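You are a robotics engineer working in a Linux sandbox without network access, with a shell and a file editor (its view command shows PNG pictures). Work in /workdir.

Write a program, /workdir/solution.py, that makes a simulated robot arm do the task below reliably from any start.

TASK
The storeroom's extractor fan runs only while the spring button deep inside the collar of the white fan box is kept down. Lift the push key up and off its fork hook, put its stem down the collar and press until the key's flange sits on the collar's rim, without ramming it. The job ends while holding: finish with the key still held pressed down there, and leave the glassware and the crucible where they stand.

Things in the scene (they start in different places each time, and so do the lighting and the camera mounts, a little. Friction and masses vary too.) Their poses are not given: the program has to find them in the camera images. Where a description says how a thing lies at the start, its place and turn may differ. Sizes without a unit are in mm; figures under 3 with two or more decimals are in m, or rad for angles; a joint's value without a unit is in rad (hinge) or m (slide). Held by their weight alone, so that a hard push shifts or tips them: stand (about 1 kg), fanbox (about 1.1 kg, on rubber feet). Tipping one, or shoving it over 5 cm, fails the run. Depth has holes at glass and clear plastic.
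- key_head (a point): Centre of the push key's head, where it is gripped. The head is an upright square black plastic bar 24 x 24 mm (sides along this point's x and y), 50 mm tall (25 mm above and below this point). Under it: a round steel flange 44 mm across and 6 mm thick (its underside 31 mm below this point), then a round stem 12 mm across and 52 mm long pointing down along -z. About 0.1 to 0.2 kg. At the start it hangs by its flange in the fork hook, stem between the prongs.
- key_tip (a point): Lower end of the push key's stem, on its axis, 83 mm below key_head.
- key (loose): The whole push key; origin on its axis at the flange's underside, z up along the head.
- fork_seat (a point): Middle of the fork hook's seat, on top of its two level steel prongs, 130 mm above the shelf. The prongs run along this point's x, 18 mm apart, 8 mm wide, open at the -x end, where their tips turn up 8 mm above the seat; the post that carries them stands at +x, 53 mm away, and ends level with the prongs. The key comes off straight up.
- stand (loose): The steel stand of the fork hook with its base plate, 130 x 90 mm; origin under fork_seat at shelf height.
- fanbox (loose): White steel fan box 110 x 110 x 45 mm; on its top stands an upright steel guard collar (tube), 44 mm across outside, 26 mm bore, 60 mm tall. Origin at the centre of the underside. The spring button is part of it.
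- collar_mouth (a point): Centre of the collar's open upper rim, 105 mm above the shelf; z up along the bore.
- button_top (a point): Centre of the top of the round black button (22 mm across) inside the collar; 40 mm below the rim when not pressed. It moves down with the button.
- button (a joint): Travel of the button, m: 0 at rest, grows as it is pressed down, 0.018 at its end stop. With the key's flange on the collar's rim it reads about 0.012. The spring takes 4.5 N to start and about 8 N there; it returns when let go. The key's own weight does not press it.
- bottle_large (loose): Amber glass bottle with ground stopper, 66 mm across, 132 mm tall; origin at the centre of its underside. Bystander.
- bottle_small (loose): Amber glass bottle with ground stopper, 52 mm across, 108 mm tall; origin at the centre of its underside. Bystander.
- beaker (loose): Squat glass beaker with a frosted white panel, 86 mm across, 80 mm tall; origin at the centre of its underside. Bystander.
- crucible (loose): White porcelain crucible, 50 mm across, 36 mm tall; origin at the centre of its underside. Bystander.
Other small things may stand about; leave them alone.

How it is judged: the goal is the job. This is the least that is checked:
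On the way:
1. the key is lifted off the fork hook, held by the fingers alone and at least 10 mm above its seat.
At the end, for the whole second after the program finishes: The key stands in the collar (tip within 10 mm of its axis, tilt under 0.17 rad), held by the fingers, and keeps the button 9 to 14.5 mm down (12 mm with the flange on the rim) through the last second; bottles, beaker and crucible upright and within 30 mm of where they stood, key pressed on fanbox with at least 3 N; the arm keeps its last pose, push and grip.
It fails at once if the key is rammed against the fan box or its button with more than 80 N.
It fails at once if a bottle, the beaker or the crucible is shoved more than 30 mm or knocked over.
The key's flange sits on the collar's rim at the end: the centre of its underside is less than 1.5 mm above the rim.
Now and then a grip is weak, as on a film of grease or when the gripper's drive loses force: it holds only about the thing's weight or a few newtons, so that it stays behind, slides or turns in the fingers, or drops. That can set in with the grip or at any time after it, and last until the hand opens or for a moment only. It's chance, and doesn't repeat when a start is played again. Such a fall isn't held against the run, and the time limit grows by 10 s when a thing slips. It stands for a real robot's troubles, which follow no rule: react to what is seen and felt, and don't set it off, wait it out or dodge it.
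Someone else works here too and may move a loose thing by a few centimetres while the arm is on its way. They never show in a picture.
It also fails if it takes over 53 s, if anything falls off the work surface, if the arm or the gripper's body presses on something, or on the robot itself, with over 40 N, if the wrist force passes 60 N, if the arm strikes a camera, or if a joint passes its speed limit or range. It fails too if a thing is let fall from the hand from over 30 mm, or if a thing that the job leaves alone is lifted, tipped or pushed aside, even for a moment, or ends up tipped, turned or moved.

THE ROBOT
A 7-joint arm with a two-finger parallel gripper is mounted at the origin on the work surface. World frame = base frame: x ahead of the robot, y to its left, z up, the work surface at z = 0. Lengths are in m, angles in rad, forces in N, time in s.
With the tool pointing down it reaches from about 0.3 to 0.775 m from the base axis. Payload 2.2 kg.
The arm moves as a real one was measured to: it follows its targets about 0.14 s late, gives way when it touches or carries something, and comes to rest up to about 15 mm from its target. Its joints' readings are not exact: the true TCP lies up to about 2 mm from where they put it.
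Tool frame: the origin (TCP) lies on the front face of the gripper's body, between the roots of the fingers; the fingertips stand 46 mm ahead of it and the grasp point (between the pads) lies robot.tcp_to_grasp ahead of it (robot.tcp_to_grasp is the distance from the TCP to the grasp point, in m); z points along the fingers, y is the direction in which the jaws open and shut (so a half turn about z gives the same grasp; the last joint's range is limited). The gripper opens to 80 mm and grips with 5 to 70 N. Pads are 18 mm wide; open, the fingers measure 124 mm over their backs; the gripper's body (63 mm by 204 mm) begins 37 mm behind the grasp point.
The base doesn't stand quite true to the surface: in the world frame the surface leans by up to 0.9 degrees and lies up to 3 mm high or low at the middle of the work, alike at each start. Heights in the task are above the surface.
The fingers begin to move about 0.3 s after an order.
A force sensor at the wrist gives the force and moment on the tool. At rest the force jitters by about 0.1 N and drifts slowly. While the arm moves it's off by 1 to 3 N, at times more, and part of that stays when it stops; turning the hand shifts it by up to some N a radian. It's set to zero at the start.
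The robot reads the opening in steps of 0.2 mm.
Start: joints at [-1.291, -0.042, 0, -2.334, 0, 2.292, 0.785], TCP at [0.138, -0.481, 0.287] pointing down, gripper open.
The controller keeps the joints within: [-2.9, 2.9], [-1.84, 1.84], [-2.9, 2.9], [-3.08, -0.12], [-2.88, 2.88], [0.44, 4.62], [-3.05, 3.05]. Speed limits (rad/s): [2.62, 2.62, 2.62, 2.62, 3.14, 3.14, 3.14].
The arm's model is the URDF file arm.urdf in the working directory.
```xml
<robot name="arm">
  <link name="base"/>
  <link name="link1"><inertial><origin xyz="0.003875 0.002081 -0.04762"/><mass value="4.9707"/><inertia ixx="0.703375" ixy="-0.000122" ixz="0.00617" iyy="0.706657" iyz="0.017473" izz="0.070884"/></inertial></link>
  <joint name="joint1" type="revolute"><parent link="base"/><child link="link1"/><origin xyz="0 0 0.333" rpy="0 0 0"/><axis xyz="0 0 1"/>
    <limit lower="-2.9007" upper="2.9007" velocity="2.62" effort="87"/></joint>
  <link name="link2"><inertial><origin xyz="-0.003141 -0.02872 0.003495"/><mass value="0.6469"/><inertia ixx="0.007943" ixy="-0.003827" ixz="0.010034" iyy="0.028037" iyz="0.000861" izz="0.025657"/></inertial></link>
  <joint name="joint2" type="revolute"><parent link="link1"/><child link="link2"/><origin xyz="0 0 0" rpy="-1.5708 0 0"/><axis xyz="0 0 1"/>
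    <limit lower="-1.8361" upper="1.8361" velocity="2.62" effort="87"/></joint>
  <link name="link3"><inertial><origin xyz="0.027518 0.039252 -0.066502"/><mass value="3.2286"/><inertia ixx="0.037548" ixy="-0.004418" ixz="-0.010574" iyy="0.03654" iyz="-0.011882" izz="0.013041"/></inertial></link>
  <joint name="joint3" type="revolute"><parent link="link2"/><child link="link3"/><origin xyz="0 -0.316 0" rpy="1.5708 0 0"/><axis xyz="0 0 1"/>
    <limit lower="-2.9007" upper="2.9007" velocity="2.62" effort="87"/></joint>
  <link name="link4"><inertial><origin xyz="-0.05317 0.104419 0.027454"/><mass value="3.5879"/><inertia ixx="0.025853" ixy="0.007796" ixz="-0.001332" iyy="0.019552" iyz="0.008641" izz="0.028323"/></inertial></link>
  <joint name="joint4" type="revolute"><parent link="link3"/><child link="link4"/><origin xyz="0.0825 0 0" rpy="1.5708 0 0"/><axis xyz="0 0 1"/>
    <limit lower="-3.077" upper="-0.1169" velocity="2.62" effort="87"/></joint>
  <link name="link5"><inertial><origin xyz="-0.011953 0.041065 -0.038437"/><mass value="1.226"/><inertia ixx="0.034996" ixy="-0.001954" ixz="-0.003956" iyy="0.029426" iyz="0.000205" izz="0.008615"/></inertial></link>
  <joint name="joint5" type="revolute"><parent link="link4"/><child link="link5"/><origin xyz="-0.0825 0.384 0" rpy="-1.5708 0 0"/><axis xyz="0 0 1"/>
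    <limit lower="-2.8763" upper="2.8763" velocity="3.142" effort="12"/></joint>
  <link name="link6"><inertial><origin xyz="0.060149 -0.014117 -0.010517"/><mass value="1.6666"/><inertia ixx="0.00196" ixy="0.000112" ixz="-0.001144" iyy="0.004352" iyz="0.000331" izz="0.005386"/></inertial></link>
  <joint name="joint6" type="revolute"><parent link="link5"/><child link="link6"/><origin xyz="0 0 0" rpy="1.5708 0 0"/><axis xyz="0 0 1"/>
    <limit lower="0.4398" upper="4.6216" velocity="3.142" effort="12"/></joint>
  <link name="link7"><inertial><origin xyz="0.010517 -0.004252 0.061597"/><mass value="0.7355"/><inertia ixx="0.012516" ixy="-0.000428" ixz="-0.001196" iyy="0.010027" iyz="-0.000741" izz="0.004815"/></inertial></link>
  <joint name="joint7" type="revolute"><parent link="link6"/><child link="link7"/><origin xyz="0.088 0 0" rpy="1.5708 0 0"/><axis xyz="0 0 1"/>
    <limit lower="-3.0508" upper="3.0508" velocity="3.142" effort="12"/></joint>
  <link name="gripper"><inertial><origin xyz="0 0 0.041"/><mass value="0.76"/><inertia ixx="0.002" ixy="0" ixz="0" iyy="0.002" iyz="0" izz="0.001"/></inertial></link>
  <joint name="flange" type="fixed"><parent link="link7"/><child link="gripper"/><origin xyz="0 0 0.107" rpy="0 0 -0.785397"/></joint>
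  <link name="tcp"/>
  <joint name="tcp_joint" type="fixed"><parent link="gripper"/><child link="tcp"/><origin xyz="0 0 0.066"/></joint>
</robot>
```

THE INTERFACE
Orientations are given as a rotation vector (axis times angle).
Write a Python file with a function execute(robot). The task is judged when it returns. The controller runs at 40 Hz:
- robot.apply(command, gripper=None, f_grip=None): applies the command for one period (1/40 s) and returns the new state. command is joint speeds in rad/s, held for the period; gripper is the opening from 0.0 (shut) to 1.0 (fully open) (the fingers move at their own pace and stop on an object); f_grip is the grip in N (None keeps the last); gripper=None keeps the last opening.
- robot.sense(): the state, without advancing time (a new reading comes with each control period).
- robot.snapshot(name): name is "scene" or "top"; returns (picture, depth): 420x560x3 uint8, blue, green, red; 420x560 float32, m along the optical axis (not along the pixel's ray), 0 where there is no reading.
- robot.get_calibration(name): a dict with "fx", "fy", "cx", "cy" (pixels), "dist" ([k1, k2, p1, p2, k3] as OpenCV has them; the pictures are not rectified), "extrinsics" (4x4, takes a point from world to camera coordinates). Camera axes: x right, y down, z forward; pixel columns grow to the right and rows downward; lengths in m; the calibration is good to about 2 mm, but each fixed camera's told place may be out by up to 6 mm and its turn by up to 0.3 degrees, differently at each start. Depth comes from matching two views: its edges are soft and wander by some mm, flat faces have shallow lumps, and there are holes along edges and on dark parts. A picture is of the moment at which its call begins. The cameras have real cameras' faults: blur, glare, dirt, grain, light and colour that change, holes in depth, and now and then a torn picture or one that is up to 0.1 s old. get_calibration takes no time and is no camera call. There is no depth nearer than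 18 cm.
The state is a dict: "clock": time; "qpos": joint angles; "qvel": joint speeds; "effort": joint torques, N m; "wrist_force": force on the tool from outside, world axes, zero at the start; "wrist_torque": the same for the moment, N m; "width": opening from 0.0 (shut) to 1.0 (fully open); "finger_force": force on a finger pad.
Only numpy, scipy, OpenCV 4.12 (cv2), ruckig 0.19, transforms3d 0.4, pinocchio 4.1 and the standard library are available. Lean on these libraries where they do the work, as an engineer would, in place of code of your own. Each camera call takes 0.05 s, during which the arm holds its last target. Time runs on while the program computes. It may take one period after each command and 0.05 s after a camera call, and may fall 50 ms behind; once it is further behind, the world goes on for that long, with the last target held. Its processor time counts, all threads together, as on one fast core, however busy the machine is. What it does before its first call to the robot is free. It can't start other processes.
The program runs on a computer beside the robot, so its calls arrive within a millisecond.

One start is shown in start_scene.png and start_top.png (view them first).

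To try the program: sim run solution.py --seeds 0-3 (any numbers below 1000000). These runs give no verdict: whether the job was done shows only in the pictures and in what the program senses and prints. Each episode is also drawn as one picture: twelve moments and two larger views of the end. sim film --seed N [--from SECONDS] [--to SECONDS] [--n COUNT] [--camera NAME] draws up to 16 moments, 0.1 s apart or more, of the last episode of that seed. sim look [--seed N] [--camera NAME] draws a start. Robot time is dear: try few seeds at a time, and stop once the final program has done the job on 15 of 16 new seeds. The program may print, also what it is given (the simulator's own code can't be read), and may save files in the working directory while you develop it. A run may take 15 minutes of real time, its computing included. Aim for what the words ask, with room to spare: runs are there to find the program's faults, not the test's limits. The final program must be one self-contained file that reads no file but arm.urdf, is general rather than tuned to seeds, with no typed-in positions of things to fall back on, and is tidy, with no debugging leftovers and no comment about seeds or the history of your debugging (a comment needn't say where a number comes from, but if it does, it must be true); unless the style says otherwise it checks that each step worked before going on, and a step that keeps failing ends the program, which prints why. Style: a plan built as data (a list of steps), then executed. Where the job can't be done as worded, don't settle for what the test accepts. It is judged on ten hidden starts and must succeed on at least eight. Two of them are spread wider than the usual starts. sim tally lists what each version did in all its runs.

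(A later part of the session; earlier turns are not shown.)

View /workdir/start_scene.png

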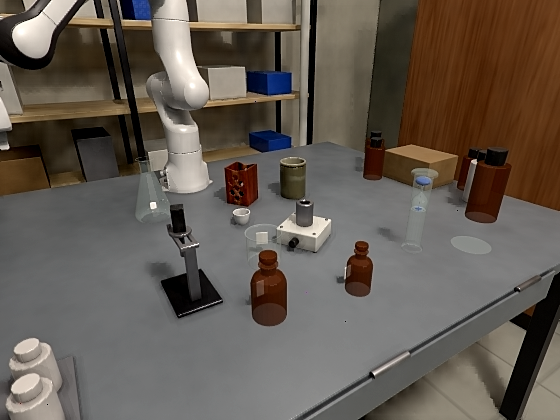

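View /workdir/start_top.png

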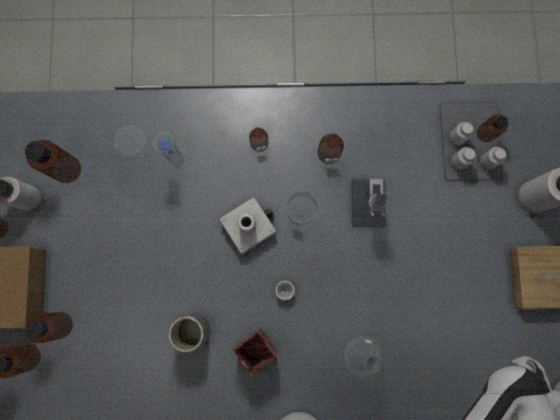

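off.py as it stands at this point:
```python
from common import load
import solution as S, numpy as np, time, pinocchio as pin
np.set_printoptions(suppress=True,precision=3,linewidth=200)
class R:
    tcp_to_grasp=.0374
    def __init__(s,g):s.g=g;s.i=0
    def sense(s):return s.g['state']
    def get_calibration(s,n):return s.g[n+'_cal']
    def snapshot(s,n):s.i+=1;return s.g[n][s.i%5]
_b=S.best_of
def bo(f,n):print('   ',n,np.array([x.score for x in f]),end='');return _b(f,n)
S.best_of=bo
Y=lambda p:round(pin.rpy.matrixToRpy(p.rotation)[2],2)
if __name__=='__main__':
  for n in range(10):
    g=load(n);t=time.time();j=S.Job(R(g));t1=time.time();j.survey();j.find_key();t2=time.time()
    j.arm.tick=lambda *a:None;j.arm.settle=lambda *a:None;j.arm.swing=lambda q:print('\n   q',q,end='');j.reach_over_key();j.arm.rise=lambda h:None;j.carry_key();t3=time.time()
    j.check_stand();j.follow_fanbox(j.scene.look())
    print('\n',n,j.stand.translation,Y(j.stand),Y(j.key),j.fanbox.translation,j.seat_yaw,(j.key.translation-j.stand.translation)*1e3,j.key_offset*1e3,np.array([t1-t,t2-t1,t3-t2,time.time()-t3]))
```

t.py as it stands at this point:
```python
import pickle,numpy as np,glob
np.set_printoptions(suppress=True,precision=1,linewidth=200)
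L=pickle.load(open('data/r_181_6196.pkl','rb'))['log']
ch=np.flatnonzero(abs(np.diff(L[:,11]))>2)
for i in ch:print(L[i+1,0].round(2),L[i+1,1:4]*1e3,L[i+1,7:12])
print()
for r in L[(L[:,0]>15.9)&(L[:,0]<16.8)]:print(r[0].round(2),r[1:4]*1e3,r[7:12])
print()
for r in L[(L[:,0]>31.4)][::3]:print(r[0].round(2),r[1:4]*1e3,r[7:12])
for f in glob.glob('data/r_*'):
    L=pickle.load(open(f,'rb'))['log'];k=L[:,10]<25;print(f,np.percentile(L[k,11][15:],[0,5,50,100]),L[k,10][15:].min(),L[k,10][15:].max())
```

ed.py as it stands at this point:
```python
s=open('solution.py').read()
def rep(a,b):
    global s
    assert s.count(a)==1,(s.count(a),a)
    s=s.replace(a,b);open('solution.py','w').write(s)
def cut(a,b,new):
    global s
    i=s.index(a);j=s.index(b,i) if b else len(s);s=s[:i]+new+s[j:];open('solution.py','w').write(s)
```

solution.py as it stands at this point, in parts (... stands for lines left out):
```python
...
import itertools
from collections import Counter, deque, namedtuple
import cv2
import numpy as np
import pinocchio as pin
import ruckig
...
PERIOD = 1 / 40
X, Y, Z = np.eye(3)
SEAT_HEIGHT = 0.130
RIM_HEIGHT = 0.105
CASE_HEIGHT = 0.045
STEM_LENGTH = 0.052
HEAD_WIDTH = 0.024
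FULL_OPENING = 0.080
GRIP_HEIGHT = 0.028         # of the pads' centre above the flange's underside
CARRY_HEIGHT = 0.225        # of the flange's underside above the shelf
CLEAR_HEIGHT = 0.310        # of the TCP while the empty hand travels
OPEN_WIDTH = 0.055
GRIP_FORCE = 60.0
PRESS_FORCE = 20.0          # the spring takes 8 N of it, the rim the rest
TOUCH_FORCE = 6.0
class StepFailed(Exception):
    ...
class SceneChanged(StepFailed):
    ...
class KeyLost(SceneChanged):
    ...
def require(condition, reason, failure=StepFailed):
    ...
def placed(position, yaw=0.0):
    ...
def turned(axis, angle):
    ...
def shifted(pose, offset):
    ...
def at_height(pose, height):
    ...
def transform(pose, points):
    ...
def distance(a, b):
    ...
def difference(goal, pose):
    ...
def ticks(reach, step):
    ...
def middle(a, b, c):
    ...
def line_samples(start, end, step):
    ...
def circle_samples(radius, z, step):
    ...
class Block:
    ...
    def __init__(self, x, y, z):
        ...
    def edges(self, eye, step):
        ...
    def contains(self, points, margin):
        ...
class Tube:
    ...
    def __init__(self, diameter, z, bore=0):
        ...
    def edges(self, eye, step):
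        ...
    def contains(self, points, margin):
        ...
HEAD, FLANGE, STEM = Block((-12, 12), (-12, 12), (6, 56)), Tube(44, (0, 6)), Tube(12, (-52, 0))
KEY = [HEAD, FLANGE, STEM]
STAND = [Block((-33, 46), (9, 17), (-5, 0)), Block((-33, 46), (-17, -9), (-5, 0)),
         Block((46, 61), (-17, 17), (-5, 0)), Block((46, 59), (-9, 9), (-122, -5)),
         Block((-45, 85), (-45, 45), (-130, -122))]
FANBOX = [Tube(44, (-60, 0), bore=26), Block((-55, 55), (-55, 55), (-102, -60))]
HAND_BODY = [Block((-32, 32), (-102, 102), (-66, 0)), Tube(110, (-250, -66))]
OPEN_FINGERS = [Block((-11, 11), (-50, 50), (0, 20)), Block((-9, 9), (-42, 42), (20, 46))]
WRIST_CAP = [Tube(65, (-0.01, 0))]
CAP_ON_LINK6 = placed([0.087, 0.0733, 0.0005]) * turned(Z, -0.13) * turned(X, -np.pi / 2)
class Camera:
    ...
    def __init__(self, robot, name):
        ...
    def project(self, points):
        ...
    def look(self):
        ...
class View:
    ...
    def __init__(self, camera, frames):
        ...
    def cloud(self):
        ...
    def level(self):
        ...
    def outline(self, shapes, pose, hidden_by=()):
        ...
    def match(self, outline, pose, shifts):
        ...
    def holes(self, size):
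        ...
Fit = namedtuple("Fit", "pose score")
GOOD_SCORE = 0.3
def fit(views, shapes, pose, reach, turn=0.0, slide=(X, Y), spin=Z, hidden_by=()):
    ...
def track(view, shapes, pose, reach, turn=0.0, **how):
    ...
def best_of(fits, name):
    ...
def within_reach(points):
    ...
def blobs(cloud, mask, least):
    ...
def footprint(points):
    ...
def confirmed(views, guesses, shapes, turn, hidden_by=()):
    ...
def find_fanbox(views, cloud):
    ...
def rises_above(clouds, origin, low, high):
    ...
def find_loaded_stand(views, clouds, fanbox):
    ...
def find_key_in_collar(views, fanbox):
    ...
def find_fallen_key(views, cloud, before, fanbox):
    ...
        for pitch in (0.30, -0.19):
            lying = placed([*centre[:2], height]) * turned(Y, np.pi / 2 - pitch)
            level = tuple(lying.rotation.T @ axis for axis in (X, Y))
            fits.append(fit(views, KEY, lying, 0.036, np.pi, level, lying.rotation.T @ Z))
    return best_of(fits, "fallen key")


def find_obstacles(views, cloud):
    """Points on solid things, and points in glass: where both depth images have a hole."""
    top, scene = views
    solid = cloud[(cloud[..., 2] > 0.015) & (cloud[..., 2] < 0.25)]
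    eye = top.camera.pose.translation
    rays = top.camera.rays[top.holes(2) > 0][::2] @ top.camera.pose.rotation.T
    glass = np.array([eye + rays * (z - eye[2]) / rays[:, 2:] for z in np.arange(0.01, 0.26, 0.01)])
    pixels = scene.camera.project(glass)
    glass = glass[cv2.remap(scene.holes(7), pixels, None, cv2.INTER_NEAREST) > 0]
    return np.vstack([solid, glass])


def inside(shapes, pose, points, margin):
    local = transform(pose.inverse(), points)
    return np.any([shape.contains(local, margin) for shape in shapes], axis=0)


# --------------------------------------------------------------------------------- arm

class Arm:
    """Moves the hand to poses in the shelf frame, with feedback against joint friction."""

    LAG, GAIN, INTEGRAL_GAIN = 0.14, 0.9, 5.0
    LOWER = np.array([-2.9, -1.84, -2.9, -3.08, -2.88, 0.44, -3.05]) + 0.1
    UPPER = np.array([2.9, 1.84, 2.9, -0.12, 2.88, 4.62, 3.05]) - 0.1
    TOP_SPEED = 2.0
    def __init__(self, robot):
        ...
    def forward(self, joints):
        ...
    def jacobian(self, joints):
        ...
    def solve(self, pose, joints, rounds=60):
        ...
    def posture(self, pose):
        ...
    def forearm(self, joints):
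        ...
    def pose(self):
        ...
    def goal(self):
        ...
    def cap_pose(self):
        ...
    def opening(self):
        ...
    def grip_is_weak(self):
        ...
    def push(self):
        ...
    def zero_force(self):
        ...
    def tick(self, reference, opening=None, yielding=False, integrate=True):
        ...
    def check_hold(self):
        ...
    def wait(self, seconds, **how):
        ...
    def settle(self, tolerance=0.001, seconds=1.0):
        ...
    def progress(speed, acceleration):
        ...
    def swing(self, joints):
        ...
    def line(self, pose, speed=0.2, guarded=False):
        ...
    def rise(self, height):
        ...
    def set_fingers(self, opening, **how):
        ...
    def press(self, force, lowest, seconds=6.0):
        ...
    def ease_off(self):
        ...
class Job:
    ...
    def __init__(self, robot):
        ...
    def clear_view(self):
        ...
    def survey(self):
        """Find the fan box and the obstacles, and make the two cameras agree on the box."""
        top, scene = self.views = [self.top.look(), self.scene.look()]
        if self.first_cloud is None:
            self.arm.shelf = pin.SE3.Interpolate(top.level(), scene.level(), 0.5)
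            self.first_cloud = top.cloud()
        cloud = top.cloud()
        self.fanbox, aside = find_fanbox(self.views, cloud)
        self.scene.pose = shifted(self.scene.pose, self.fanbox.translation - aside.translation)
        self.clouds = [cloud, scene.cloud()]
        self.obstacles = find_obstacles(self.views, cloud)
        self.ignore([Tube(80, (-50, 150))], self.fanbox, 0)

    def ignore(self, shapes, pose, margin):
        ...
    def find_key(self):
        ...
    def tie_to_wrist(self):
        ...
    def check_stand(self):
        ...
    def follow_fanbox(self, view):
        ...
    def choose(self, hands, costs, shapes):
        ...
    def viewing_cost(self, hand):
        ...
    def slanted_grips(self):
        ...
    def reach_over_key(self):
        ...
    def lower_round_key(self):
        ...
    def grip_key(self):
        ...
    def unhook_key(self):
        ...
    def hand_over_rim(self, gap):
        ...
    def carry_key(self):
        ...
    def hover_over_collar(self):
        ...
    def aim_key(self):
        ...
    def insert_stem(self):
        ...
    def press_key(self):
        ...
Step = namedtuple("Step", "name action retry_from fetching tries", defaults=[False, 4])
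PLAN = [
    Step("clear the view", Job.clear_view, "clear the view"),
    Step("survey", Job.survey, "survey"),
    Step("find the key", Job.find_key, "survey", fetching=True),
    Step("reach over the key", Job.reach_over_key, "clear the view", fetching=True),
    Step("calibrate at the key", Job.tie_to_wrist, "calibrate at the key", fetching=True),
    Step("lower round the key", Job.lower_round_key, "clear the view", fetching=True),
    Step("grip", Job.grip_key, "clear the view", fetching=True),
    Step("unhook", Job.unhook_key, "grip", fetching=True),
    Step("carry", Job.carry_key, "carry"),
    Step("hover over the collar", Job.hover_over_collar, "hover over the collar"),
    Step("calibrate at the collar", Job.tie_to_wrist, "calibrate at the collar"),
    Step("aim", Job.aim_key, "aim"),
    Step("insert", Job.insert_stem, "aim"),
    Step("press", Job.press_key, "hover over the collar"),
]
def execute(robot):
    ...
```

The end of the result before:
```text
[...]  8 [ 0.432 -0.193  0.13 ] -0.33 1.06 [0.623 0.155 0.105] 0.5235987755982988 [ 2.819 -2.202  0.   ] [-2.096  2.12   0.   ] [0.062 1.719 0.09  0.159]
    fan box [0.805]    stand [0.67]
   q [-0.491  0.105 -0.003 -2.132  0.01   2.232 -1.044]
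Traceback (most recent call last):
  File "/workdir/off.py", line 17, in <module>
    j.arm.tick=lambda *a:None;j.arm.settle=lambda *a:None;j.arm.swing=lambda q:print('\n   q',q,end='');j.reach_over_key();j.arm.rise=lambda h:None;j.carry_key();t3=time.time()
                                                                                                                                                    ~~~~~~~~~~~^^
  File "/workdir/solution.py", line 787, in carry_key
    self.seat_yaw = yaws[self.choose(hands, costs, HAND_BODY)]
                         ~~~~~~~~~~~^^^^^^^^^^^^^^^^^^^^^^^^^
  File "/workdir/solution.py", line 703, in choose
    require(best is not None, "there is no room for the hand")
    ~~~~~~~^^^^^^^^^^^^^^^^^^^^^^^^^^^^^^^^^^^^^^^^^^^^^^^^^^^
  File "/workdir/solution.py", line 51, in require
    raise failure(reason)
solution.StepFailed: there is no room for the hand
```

```bash
cd /workdir; cat > t.py <<'E'
from off import *
import cv2
ims=[]
for n in (9,0,8,6):
  j=S.Job(R(load(n)));j.survey();j.find_key();O=j.obstacles;O=O[np.argsort(O[:,2])];im=np.zeros((700,900,3),np.uint8)
  c=cv2.applyColorMap((O[:,2:]/.26*255).astype(np.uint8),cv2.COLORMAP_TURBO)[:,0]
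  for p,k in zip(O,c):cv2.circle(im,(int(450-p[1]*1e3),int(850-p[0]*1e3)),2,k.tolist(),-1)
  ims.append(im)
cv2.imwrite('pics/z.png',np.vstack([np.hstack(ims[:2]),np.hstack(ims[2:])]))
E
python3 t.py >/dev/null
```

View /workdir/pics/z.png

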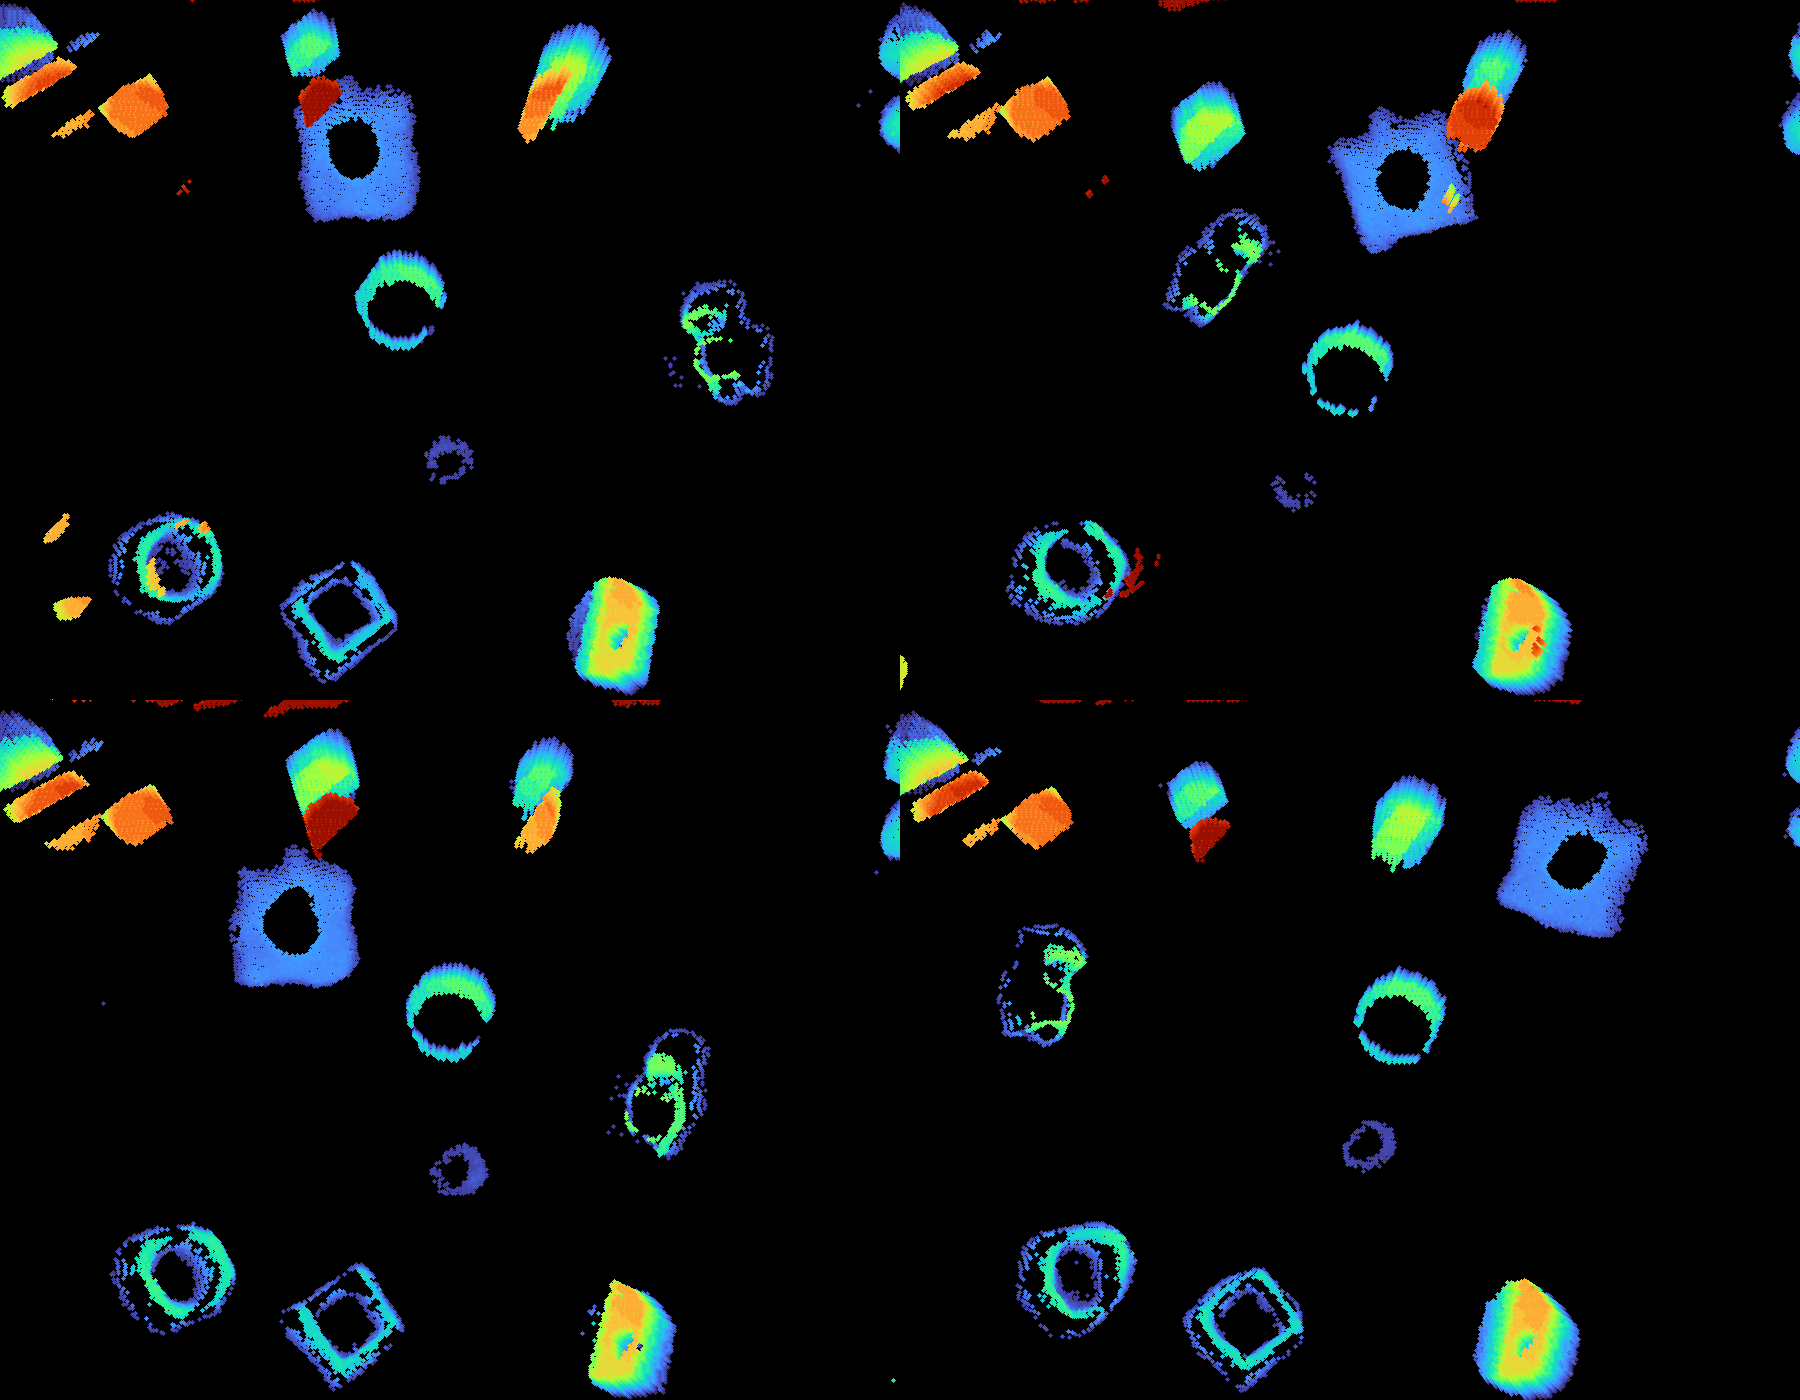

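```bash
cd /workdir; python3 - <<'E'
from ed import *
cut("def find_obstacles","    return np.vstack([solid",'''def find_obstacles(views, cloud):
    """Points on solid things, and points in glass.

    Glass is where both depth images have a hole, all the way down to the shelf.
    """
    top, scene = views
    solid = cloud[(cloud[..., 2] > 0.015) & (cloud[..., 2] < 0.25)]
    eye = top.camera.pose.translation
    rays = top.camera.rays[top.holes(2) > 0][::2] @ top.camera.pose.rotation.T
    glass = np.vstack([eye + rays * (z - eye[2]) / rays[:, 2:] for z in np.arange(0.01, 0.26, 0.01)])
    for view, size in ((scene, 7), (top, 2)):
        holes = cv2.dilate(view.holes(size), np.ones((3, 3), np.uint8))
        for share in np.linspace(1, 0.4, 7):
            pixels = view.camera.project(glass * [1, 1, share]).round().astype(int)
            u, v = np.clip(pixels, 0, np.array(holes.shape[::-1]) - 1).T
            glass = glass[holes[v, u] > 0]
''')
rep("Tube(80, (-50, 150))","Tube(80, (8, 150))")
E
python3 t.py >/dev/null; OMP_NUM_THREADS=1 python3 off.py | grep -v '^   '
```

View /workdir/pics/z.png

```text
 0 [0.557 0.133 0.13 ] -0.6 1.3 [ 0.664 -0.052  0.105] 0.7853981633974483 [-1.202  0.009  0.   ] [ 1.202 -0.009  0.   ] [0.063 1.041 0.038 0.196]
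 1 [ 0.528 -0.096  0.13 ] 0.54 0.48 [0.532 0.245 0.105] 0.7853981633974483 [ 1.205 -0.044  0.   ] [-0.287 -0.17   0.   ] [0.056 1.853 0.05  0.18 ]
 2 [0.546 0.153 0.13 ] -0.49 1.05 [ 0.571 -0.088  0.105] 1.0471975511965976 [-3.318  5.141  0.   ] [ 3.318 -5.141  0.   ] [0.057 1.796 0.057 0.255]
 3 [ 0.515 -0.26   0.13 ] 0.11 -1.54 [0.534 0.102 0.105] 0.7853981633974483 [-2.367  1.014  0.   ] [ 2.723 -0.378  0.   ] [0.069 1.81  0.054 0.219]
 4 [0.68  0.197 0.13 ] -0.51 0.95 [ 0.531 -0.28   0.105] 1.308996938995747 [1.69 0.96 0.  ] [-1.69 -0.96  0.  ] [0.069 1.61  0.044 0.17 ]
 5 [ 0.405 -0.253  0.13 ] -0.24 1.29 [0.521 0.147 0.105] 0.7853981633974483 [-1.544  2.106  0.   ] [ 2.195 -2.252  0.   ] [0.049 1.603 0.028 0.153]
 6 [0.539 0.293 0.13 ] -0.15 1.06 [ 0.68  -0.222  0.105] 1.0471975511965976 [1.217 0.054 0.   ] [-1.089 -0.508  0.   ] [0.048 1.471 0.056 0.19 ]
 7 [0.499 0.3   0.13 ] 0.34 -0.03 [ 0.466 -0.104  0.105] 1.0471975511965976 [ 1.787 -2.212  0.   ] [-0.787  2.197  0.   ] [0.054 0.874 0.048 0.133]
 8 [ 0.432 -0.193  0.13 ] -0.33 1.06 [0.623 0.155 0.105] 0.7853981633974483 [ 2.819 -2.202  0.   ] [-2.096  2.12   0.   ] [0.041 1.181 0.032 0.142]
 9 [ 0.492 -0.262  0.13 ] 0.34 1.33 [0.691 0.093 0.105] 0.7853981633974483 [-3.089  1.524  0.   ] [ 3.411 -1.608  0.   ] [0.042 1.385 0.038 0.147]
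```

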